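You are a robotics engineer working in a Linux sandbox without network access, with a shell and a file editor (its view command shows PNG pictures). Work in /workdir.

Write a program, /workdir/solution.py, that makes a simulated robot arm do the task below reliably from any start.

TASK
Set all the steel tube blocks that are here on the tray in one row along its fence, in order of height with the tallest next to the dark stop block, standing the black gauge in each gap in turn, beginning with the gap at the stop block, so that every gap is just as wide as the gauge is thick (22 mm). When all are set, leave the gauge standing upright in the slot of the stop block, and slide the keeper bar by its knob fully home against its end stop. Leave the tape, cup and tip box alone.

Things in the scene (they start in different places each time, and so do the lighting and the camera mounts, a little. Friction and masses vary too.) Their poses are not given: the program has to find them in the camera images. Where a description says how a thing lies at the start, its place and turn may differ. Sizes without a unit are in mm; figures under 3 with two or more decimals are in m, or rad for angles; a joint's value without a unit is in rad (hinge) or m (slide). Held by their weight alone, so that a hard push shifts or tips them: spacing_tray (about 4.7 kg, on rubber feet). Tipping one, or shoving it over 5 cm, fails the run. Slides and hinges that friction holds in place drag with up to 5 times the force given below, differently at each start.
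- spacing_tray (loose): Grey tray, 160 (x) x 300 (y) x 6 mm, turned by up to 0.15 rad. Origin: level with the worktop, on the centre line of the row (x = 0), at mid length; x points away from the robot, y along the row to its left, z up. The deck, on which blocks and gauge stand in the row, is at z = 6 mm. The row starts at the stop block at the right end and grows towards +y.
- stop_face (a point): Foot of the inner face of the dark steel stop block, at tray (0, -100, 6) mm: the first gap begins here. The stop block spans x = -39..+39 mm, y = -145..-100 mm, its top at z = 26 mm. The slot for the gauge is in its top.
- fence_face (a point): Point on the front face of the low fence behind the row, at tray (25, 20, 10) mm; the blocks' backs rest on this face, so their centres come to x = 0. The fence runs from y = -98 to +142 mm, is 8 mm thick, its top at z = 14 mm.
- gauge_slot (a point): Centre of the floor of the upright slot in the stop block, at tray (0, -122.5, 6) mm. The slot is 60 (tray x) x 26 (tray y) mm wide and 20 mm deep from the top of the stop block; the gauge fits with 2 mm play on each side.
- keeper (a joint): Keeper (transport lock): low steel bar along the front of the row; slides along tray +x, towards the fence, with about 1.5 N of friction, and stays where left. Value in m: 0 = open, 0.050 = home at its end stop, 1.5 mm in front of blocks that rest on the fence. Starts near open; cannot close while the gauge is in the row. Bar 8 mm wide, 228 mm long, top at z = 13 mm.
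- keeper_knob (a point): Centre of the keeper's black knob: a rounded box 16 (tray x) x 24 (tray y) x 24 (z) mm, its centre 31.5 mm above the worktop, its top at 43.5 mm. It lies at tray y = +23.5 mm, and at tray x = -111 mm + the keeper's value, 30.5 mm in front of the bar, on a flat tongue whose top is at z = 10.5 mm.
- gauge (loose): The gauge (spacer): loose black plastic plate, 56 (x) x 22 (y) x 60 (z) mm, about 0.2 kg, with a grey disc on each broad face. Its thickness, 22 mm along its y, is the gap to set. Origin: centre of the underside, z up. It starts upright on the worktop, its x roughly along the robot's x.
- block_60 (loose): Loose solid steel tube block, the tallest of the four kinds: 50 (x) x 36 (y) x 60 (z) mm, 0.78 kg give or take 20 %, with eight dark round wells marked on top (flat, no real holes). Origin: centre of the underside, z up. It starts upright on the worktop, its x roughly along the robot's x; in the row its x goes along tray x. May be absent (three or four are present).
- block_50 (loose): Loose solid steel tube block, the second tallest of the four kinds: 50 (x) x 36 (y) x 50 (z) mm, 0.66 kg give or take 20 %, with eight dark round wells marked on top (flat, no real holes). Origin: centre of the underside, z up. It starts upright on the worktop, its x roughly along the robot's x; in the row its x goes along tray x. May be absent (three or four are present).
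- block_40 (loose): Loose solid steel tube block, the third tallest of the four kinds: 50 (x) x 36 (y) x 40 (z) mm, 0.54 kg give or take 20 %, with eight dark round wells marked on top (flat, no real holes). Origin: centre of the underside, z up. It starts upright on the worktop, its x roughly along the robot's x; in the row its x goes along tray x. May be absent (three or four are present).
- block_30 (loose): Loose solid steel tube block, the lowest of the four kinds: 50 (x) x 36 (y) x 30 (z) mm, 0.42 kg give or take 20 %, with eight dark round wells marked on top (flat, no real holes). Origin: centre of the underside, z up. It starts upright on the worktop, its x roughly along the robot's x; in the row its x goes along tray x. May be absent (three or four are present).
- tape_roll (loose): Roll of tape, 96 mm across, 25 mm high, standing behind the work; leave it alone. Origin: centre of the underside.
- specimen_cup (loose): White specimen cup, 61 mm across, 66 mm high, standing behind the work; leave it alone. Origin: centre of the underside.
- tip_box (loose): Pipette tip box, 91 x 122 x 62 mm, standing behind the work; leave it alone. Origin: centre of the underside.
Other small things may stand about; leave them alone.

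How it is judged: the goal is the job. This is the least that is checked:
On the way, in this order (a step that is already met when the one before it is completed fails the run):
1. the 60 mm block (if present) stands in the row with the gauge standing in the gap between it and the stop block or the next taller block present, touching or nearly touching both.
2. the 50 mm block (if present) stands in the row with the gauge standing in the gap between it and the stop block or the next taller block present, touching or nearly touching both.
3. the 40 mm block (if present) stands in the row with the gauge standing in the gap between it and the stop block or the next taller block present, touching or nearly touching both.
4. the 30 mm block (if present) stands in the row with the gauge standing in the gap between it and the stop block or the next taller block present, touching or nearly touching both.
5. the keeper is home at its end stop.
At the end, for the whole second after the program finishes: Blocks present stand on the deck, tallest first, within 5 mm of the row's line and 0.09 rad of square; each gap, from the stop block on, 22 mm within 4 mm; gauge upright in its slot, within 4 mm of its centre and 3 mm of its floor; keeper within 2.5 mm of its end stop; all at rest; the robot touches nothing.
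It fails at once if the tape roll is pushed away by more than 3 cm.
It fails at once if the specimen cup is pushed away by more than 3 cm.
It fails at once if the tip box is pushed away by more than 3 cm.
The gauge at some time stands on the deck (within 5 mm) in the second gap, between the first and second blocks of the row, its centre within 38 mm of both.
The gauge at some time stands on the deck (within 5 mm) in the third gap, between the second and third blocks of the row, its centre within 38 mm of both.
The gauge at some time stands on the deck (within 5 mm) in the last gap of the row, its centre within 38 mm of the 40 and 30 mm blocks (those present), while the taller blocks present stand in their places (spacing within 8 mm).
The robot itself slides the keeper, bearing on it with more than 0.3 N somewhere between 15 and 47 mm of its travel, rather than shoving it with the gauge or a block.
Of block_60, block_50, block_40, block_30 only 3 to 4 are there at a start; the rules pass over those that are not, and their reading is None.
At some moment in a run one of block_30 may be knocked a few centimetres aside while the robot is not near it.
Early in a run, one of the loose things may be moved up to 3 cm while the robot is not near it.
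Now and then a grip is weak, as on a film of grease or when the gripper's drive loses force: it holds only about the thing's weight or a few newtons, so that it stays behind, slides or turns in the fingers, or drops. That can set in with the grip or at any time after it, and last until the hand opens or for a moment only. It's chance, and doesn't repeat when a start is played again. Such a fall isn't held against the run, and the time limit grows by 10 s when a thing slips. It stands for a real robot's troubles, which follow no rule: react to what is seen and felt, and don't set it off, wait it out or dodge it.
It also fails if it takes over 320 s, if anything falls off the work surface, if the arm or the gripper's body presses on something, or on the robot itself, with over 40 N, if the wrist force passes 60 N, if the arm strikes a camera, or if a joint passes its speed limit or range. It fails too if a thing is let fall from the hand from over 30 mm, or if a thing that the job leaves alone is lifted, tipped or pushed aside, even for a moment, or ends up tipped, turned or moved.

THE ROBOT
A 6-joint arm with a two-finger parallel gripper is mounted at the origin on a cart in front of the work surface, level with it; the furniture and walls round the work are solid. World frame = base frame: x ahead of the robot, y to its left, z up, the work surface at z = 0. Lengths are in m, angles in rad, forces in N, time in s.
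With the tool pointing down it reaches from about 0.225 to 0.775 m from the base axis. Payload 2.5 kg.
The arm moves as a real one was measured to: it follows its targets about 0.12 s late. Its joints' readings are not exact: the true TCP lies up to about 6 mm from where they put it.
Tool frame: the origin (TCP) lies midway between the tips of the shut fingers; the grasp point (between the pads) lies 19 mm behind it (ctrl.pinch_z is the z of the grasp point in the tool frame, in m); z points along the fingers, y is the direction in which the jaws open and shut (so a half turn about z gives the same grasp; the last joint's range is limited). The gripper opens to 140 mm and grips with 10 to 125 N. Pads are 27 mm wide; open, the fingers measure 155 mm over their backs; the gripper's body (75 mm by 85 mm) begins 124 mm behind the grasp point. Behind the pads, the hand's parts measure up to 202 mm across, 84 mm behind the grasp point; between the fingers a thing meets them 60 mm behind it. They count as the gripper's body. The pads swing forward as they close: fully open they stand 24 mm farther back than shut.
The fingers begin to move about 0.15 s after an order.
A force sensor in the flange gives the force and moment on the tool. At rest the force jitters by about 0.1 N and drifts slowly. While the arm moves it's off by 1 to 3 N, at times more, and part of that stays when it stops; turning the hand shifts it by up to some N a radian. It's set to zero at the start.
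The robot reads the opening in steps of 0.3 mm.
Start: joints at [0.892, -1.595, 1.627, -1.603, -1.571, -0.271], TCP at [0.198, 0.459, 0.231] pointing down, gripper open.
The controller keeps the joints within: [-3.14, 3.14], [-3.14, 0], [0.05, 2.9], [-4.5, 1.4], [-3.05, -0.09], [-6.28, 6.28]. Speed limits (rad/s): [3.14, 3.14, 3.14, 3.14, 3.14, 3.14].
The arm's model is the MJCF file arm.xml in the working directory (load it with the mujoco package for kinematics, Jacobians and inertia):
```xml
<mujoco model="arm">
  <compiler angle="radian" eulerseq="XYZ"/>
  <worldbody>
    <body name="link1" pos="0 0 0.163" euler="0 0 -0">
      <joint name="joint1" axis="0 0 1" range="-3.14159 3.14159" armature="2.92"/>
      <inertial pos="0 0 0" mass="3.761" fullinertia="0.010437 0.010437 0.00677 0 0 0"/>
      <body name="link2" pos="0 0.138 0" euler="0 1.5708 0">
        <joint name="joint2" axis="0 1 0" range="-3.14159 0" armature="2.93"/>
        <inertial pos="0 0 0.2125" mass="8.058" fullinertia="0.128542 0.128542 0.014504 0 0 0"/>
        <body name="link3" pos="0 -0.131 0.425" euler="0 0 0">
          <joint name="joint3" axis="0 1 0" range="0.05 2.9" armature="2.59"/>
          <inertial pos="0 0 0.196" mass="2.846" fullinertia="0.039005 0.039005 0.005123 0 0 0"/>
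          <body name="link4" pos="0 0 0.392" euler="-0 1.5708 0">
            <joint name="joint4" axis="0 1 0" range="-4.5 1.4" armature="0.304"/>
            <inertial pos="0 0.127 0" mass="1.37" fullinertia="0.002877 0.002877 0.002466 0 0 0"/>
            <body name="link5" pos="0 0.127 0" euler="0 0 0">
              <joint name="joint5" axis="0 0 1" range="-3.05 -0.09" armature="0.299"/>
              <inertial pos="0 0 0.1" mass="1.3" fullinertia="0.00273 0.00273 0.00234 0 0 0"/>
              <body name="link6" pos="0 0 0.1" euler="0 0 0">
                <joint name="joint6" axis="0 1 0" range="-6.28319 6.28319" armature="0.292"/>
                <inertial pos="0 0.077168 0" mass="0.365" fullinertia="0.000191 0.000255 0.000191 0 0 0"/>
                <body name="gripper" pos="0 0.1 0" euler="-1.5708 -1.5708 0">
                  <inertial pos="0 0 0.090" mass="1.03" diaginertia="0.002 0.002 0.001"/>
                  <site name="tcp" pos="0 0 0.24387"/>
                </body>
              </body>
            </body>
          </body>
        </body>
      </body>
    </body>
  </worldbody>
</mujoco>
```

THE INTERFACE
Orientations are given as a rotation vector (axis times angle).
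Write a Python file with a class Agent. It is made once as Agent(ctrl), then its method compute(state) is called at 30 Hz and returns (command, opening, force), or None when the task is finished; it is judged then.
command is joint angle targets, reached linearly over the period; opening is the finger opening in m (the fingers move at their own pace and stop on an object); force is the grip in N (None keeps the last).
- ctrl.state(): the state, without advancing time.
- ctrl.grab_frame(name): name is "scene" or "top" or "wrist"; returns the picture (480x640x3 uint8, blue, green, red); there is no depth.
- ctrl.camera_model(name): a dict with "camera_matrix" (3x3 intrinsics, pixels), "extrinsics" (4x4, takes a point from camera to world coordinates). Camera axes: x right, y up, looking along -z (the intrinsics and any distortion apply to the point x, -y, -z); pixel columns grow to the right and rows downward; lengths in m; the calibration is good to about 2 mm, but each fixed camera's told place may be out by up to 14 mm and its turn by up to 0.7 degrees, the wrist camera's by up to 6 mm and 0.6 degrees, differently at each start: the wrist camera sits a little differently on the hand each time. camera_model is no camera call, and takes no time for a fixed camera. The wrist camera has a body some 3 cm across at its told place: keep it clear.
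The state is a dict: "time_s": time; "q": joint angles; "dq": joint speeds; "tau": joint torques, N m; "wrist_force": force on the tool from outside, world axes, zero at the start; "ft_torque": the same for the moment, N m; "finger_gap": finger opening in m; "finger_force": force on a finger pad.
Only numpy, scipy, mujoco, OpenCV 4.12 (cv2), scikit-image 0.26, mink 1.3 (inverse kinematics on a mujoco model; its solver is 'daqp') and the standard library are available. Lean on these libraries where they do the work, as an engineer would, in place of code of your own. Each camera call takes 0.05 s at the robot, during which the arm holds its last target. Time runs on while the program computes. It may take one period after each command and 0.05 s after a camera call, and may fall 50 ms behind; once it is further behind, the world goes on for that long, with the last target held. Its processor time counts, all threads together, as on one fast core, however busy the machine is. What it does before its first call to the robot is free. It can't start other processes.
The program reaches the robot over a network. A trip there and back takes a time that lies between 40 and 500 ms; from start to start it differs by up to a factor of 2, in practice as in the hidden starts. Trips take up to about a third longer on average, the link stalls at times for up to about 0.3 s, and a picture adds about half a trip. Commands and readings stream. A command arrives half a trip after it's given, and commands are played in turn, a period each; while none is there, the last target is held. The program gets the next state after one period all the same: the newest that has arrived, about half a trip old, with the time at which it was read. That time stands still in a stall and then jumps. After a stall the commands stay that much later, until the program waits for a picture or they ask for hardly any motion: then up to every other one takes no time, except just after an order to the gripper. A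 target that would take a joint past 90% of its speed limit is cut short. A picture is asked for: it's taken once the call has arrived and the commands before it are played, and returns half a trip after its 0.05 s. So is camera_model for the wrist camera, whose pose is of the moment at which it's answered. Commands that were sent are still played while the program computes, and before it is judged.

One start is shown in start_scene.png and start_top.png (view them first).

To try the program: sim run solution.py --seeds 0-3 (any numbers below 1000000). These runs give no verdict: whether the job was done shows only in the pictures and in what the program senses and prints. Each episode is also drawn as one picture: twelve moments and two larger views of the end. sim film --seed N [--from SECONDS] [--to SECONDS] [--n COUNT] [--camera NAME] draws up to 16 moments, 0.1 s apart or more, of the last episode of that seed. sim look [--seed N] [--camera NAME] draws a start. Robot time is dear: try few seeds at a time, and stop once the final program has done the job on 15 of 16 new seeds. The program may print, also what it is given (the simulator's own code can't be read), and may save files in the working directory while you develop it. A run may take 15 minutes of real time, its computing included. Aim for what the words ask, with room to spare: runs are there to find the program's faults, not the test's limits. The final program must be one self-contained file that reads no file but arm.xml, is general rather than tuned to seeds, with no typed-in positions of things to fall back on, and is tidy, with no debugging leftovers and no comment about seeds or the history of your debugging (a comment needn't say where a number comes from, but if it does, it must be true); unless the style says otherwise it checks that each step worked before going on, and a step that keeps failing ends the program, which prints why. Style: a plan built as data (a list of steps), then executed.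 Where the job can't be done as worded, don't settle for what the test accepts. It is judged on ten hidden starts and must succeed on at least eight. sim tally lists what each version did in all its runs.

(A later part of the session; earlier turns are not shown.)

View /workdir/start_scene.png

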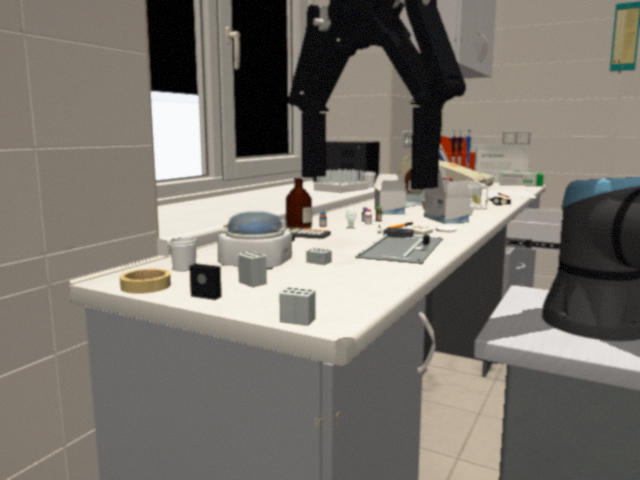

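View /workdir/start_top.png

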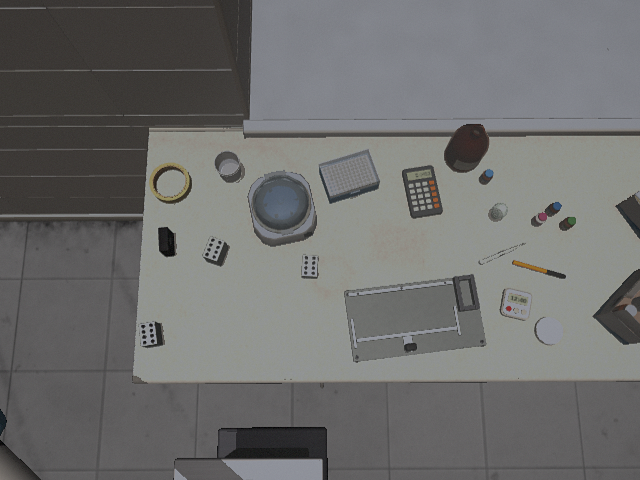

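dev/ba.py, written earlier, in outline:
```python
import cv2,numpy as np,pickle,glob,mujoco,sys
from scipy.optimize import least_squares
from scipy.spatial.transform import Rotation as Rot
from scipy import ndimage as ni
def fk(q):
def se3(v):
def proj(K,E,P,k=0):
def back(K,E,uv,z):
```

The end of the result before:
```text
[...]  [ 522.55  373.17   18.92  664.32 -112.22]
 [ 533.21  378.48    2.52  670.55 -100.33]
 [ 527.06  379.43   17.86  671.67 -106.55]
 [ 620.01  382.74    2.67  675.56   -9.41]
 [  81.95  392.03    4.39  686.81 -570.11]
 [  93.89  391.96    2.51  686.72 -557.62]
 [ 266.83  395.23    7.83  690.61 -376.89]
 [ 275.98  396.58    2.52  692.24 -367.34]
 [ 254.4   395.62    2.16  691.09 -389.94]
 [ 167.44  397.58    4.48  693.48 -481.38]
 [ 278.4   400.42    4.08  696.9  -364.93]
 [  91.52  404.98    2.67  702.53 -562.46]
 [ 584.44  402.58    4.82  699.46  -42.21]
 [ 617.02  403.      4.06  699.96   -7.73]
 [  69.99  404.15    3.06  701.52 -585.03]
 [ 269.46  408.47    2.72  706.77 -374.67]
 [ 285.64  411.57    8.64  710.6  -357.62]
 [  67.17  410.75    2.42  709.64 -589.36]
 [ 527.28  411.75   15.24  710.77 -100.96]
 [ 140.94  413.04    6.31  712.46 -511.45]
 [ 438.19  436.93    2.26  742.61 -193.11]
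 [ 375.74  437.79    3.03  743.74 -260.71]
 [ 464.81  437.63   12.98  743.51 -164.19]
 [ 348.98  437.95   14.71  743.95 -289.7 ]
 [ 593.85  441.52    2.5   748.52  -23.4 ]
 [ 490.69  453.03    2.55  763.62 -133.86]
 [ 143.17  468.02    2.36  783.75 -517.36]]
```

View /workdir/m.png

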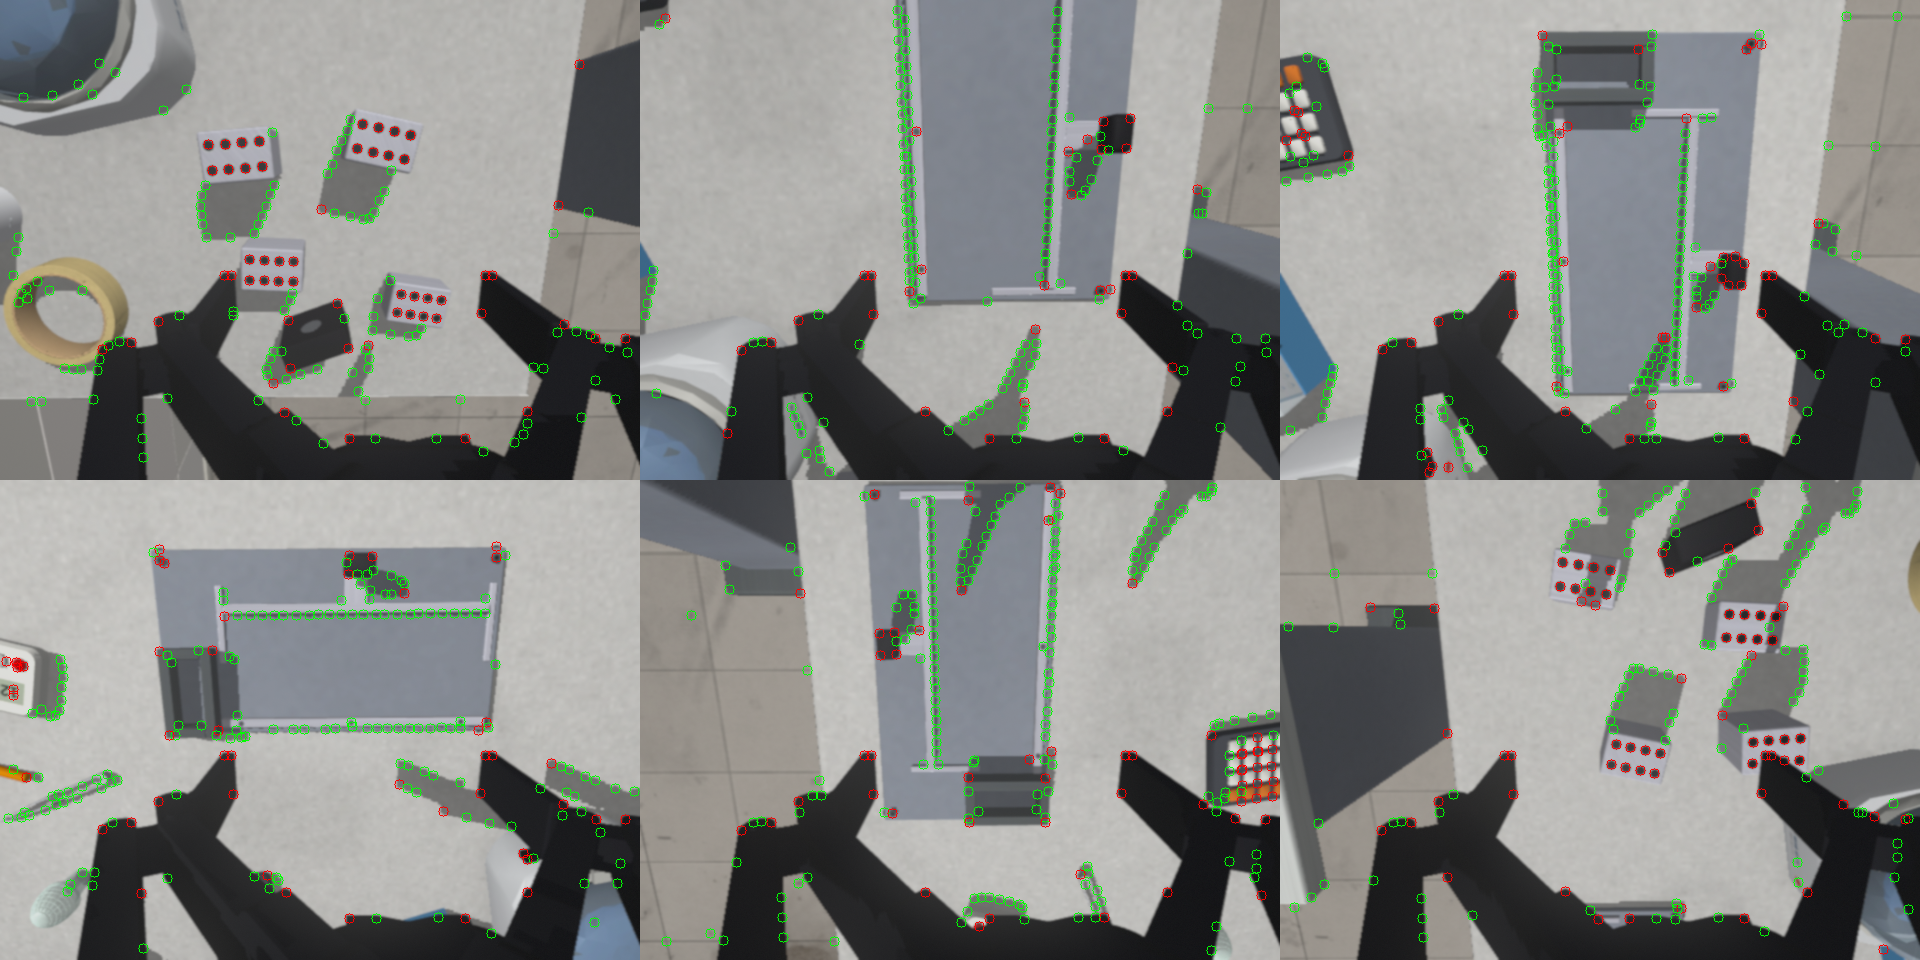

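```bash
cd /workdir; cat > dev/ba2.py <<'E'
from ba import *
R=[x for x in pickle.load(open(glob.glob(f'data/ex2*')[0],'rb')) if x['n']=='wrist']
K=R[0]['cm']['camera_matrix']; X=np.linalg.inv(R[0]['T'])@R[0]['cm']['extrinsics']
for x in R: x['b']=blobs(x['im'],2.2,.14); x['s']=blobs(x['im'],1.5,.04)
def pat(p,a=.012,b=.018):
    l=np.array([[i*a,j*b,0] for i in(-1.5,-.5,.5,1.5) for j in(-.5,.5)]); return Rot.from_euler('z',p[3]).apply(l)+p[:3]
init=[((383,141),.2),((234,155),-.08),((271,270),0),((418,306),.15)]
E=R[2]['T']@X
B=[]
for (uv,yaw) in init:
    best=None
    for h in (.03,.04,.05,.06):
      for yw in np.arange(-.3,.31,.05):
        p=np.r_[back(K,E,np.array([uv],float),h)[0],yw]; sc=0
        for x in R:
            u=proj(K,x['T']@X,pat(p)); D=np.linalg.norm(u[:,None]-x['b'][None,:,:2],axis=2).min(1); sc+=np.exp(-D**2/30).sum()
        if best is None or sc>best[0]: best=(sc,p)
    print(best); B.append(best[1])
B=np.array(B)
S=np.array([back(K,R[9]['T']@X,np.array([u]),z)[0] for u,z in(((496.3,77.2),.007),((160,80),.007),((460.2,241.5),.014),((350.7,242.4),.014),((240.9,243.5),.014))])
def unpack(v): return v[:6],v[6:12],v[12:16],v[16:18],v[18:34].reshape(4,4),v[34:].reshape(-1,3)
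def pred(v,x):
    h,dq,ki,ab,B,S=unpack(v); K2=K.copy(); K2[0,0]*=1+ki[0]; K2[:2,2]+=ki[1:3]*366
    return proj(K2,fk(x['st']['q']+dq)@X@se3(h),np.vstack([pat(p,*ab) for p in B]+[S]),ki[3])
v=np.r_[np.zeros(16),.012,.018,B.ravel(),S.ravel()]
for name,sq,sk in(('he',1e-7,1e-7),('he',1e-7,1e-7),('he',1e-7,1e-7),('he+q',.004,1e-7),('he+q+K',.004,.02)):
    obs=[]
    for x in R:
        u=pred(v,x); D=np.linalg.norm(u[:32,None]-x['b'][None,:,:2],axis=2); i=np.nonzero(D.min(1)<6)[0]; uv=x['b'][D.argmin(1)[i],:2]
        D=np.linalg.norm(u[32:,None]-x['s'][None,:,:2],axis=2); j=np.nonzero(D.min(1)<(6 if name=='he' else 2))[0]
        obs.append((np.r_[i,j+32],np.vstack([uv,x['s'][D.argmin(1)[j],:2]])))
    def res(v): return np.concatenate([(pred(v,x)[i]-uv).ravel()/.2 for x,(i,uv) in zip(R,obs)]+[v[:3]/.004,v[3:6]/.007,v[6:12]/sq,v[12:16]/sk])
    o=least_squares(res,v,loss='soft_l1',x_scale='jac'); v=o.x; h,dq,ki,ab,B,S=unpack(v*1000)
    print(name,o.cost,'\nh',h,'dq',dq,'k',ki,'ab',ab,'\n',B,'\n',S)
    print(np.array([np.median(pred(v,x)[i]-uv,axis=0) for x,(i,uv) in zip(R,obs)]).T)
    if name!='he': print('sd',np.sqrt(np.diag(np.linalg.inv(o.jac.T@o.jac)))[:18]*1000, 'touch z',fk(R[-1]['st']['q']+v[6:12])[2,3])
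pickle.dump(v,open('data/ba_v.pk','wb'))
E
cd dev; ln -sf ../arm.xml .; ln -sf ../data .; python ba2.py | tail -n 48
```

```text
 [[ 380.6  -172.53   13.27]
 [ 381.27 -455.14   13.54]
 [ 520.81 -193.17   18.92]
 [ 521.12 -293.36   18.85]
 [ 521.46 -393.74   18.26]]
[[-0.14  0.11  0.09 -0.04  0.08  0.06 -0.1  -0.04  0.03 -0.18  0.14 -0.06  0.13  0.26 -0.19 -0.01 -0.15  0.09 -0.15  0.09  0.06]
 [ 0.08 -0.01  0.   -0.02  0.1   0.24 -0.18 -0.12 -0.13  0.01  0.06 -0.05  0.13  0.05 -0.07 -0.07  0.01 -0.08 -0.31  0.13  0.23]]
he 221.4085472215151 
h [ 0.07 -0.3   0.02  5.8   0.07 -6.71] dq [ 0.  0. -0. -0.  0.  0.] k [-0.  0. -0.  0.] ab [11.61 17.01] 
 [[ 475.72   13.61   54.38 -215.37]
 [ 579.18   22.76   64.97   76.38]
 [ 560.33  112.5    44.62  -54.21]
 [ 437.61  148.49   34.14 -160.49]] 
 [[ 380.6  -172.53   13.05]
 [ 381.28 -455.15   13.32]
 [ 520.81 -193.17   18.7 ]
 [ 521.12 -293.37   18.63]
 [ 521.3  -393.33   19.04]]
[[-0.14  0.12  0.09 -0.04  0.07  0.06 -0.1  -0.04  0.07 -0.19  0.13 -0.02  0.12  0.25 -0.2  -0.02 -0.15  0.09 -0.11  0.14  0.05]
 [ 0.07  0.01  0.02 -0.03  0.08  0.26 -0.11 -0.09 -0.07  0.01  0.04 -0.32  0.11  0.04 -0.06 -0.07 -0.01 -0.07 -0.27  0.05  0.17]]
he+q 123.95874733328583 
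h [-0.59 -0.26 -0.24  5.69 -1.98 -5.87] dq [ 0.    3.09  3.54 -4.76 -0.33  1.28] k [ 0.  0. -0. -0.] ab [11.61 17.  ] 
 [[ 475.48   13.54   51.72 -215.84]
 [ 579.     22.65   61.83   77.14]
 [ 560.02  112.38   41.68  -53.8 ]
 [ 437.33  148.3    31.7  -160.8 ]] 
 [[ 380.32 -172.45   10.65]
 [ 380.98 -454.68   10.67]
 [ 520.4  -193.05   16.01]
 [ 520.64 -293.17   16.05]
 [ 520.79 -393.09   16.35]]
[[-0.02  0.02  0.01  0.03  0.02 -0.08  0.02 -0.07  0.05 -0.09  0.05  0.08 -0.11  0.02 -0.02 -0.01 -0.   -0.01 -0.04  0.03 -0.01]
 [ 0.05  0.05  0.01  0.02 -0.04  0.07  0.04  0.01  0.03 -0.06 -0.04 -0.17  0.03  0.02 -0.   -0.01 -0.02 -0.03 -0.04 -0.13 -0.06]]
sd [0.33 0.97 3.89 0.28 0.99 3.84 4.   1.4  0.57 0.39 0.27 3.95 0.   0.   0.   0.   0.01 0.02] touch z 0.006642815060828117
he+q+K 122.31335036490941 
h [-0.53 -0.13 -0.15  6.14 -2.26 -6.  ] dq [ 0.    3.56  3.32 -4.7  -0.45  1.29] k [ 0.36  0.52 -0.91  0.16] ab [11.61 17.01] 
 [[ 475.51   13.48   51.58 -215.89]
 [ 579.04   22.57   61.66   77.1 ]
 [ 560.07  112.33   41.52  -53.86]
 [ 437.37  148.27   31.56 -161.06]] 
 [[ 380.32 -172.49   10.53]
 [ 380.96 -454.74   10.61]
 [ 520.41 -193.11   15.8 ]
 [ 520.62 -293.24   15.9 ]
 [ 520.76 -393.15   16.17]]
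[[-0.02  0.01  0.01  0.02  0.02 -0.07  0.02 -0.04  0.07 -0.09  0.05  0.06 -0.08  0.01 -0.01 -0.01  0.   -0.02 -0.03  0.01 -0.01]
 [ 0.04  0.06  0.01  0.01 -0.02  0.08  0.02  0.02  0.04 -0.08 -0.02 -0.16 -0.02  0.01  0.   -0.   -0.03 -0.02 -0.05 -0.06 -0.02]]
sd [0.34 0.98 3.88 0.47 1.04 3.86 4.   1.61 0.59 0.41 0.28 3.96 1.18 0.58 0.66 0.92 0.01 0.02] touch z 0.006474826993512428
```

```bash
cd /workdir/dev; cat > m3.py <<'E'
from ba import *
R=[x for x in pickle.load(open(glob.glob(f'data/ex2*')[0],'rb')) if x['n']=='wrist']
R1=[x for x in pickle.load(open(glob.glob(f'data/ex1*')[0],'rb')) if x['n']=='wrist']
K=R[0]['cm']['camera_matrix']; X0=np.linalg.inv(R[0]['T'])@R[0]['cm']['extrinsics']
v=pickle.load(open('data/ba_v.pk','rb')); X=X0@se3(v[:6]); K2=K.copy(); K2[0,0]*=1+v[12]; K2[:2,2]+=v[13:15]*366
S=v[34:].reshape(-1,3); u=S[2]-S[4]; yaw=np.arctan2(-u[0],u[1]); Tt=se3(np.r_[0,0,0,0,0,yaw]); Tt[:3,3]=S[3]-Tt[:3,:3]@[.029,.02,.0143]
print((S-Tt[:3,3])@Tt[:3,:3]*1000,Tt[:3,3])
def rect(x,z):
    xs,ys=np.meshgrid(np.arange(-130,50,.25),np.arange(-160,160,.25),indexing='ij'); P=np.c_[xs.ravel(),ys.ravel(),np.full(xs.size,z)]/1000@Tt[:3,:3].T+Tt[:3,3]
    uv=proj(K2,fk(x['st']['q']+v[6:12])@X,P).reshape(*xs.shape,2).astype(np.float32); im=cv2.remap(x['im'],uv,None,cv2.INTER_CUBIC)
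    for a in range(-120,50,20): im[(a+130)*4,::4]=(0,0,255); cv2.putText(im,str(a),(0,(a+130)*4),0,.5,(0,255,255))
    for a in range(-140,160,20): im[::4,(a+160)*4]=(0,0,255); cv2.putText(im,str(a),((a+160)*4,12),0,.5,(0,255,255))
    return im
cv2.imwrite('../m.png',np.vstack([rect(R[9],13),rect(R[7],26)]))
def tips(x,X,w,z):
    im=cv2.resize(x['im'],None,fx=4,fy=4,interpolation=cv2.INTER_CUBIC)
    for s in(-1,1):
        P=np.array([[.0135,s*(w/2+.0075),z],[.0135,s*w/2,z],[-.0135,s*w/2,z]]); u=(proj(K2,X,P)+.5)*4-.5
        cv2.polylines(im,[(u*16).astype(np.int32)],False,(0,0,255),1,cv2.LINE_AA,4)
    return im[240*4:340*4,190*4:530*4]
cv2.imwrite('../m2.png',np.vstack([tips(R[5],X,.14,-.024),tips(R[18],X,0,0),tips(R1[4],X0,.14,-.024),tips(R1[-2],X0,.05,-.002),tips(R1[-1],X0,0,0)]))
E
python m3.py
```

View /workdir/m.png

View /workdir/m2.png

```text
[[-111.09  140.99    8.93]
 [-110.95 -141.25    9.01]
 [  28.96  120.13   14.2 ]
 [  29.     20.     14.3 ]
 [  28.96  -79.91   14.57]] [ 0.49 -0.31  0.  ]
```

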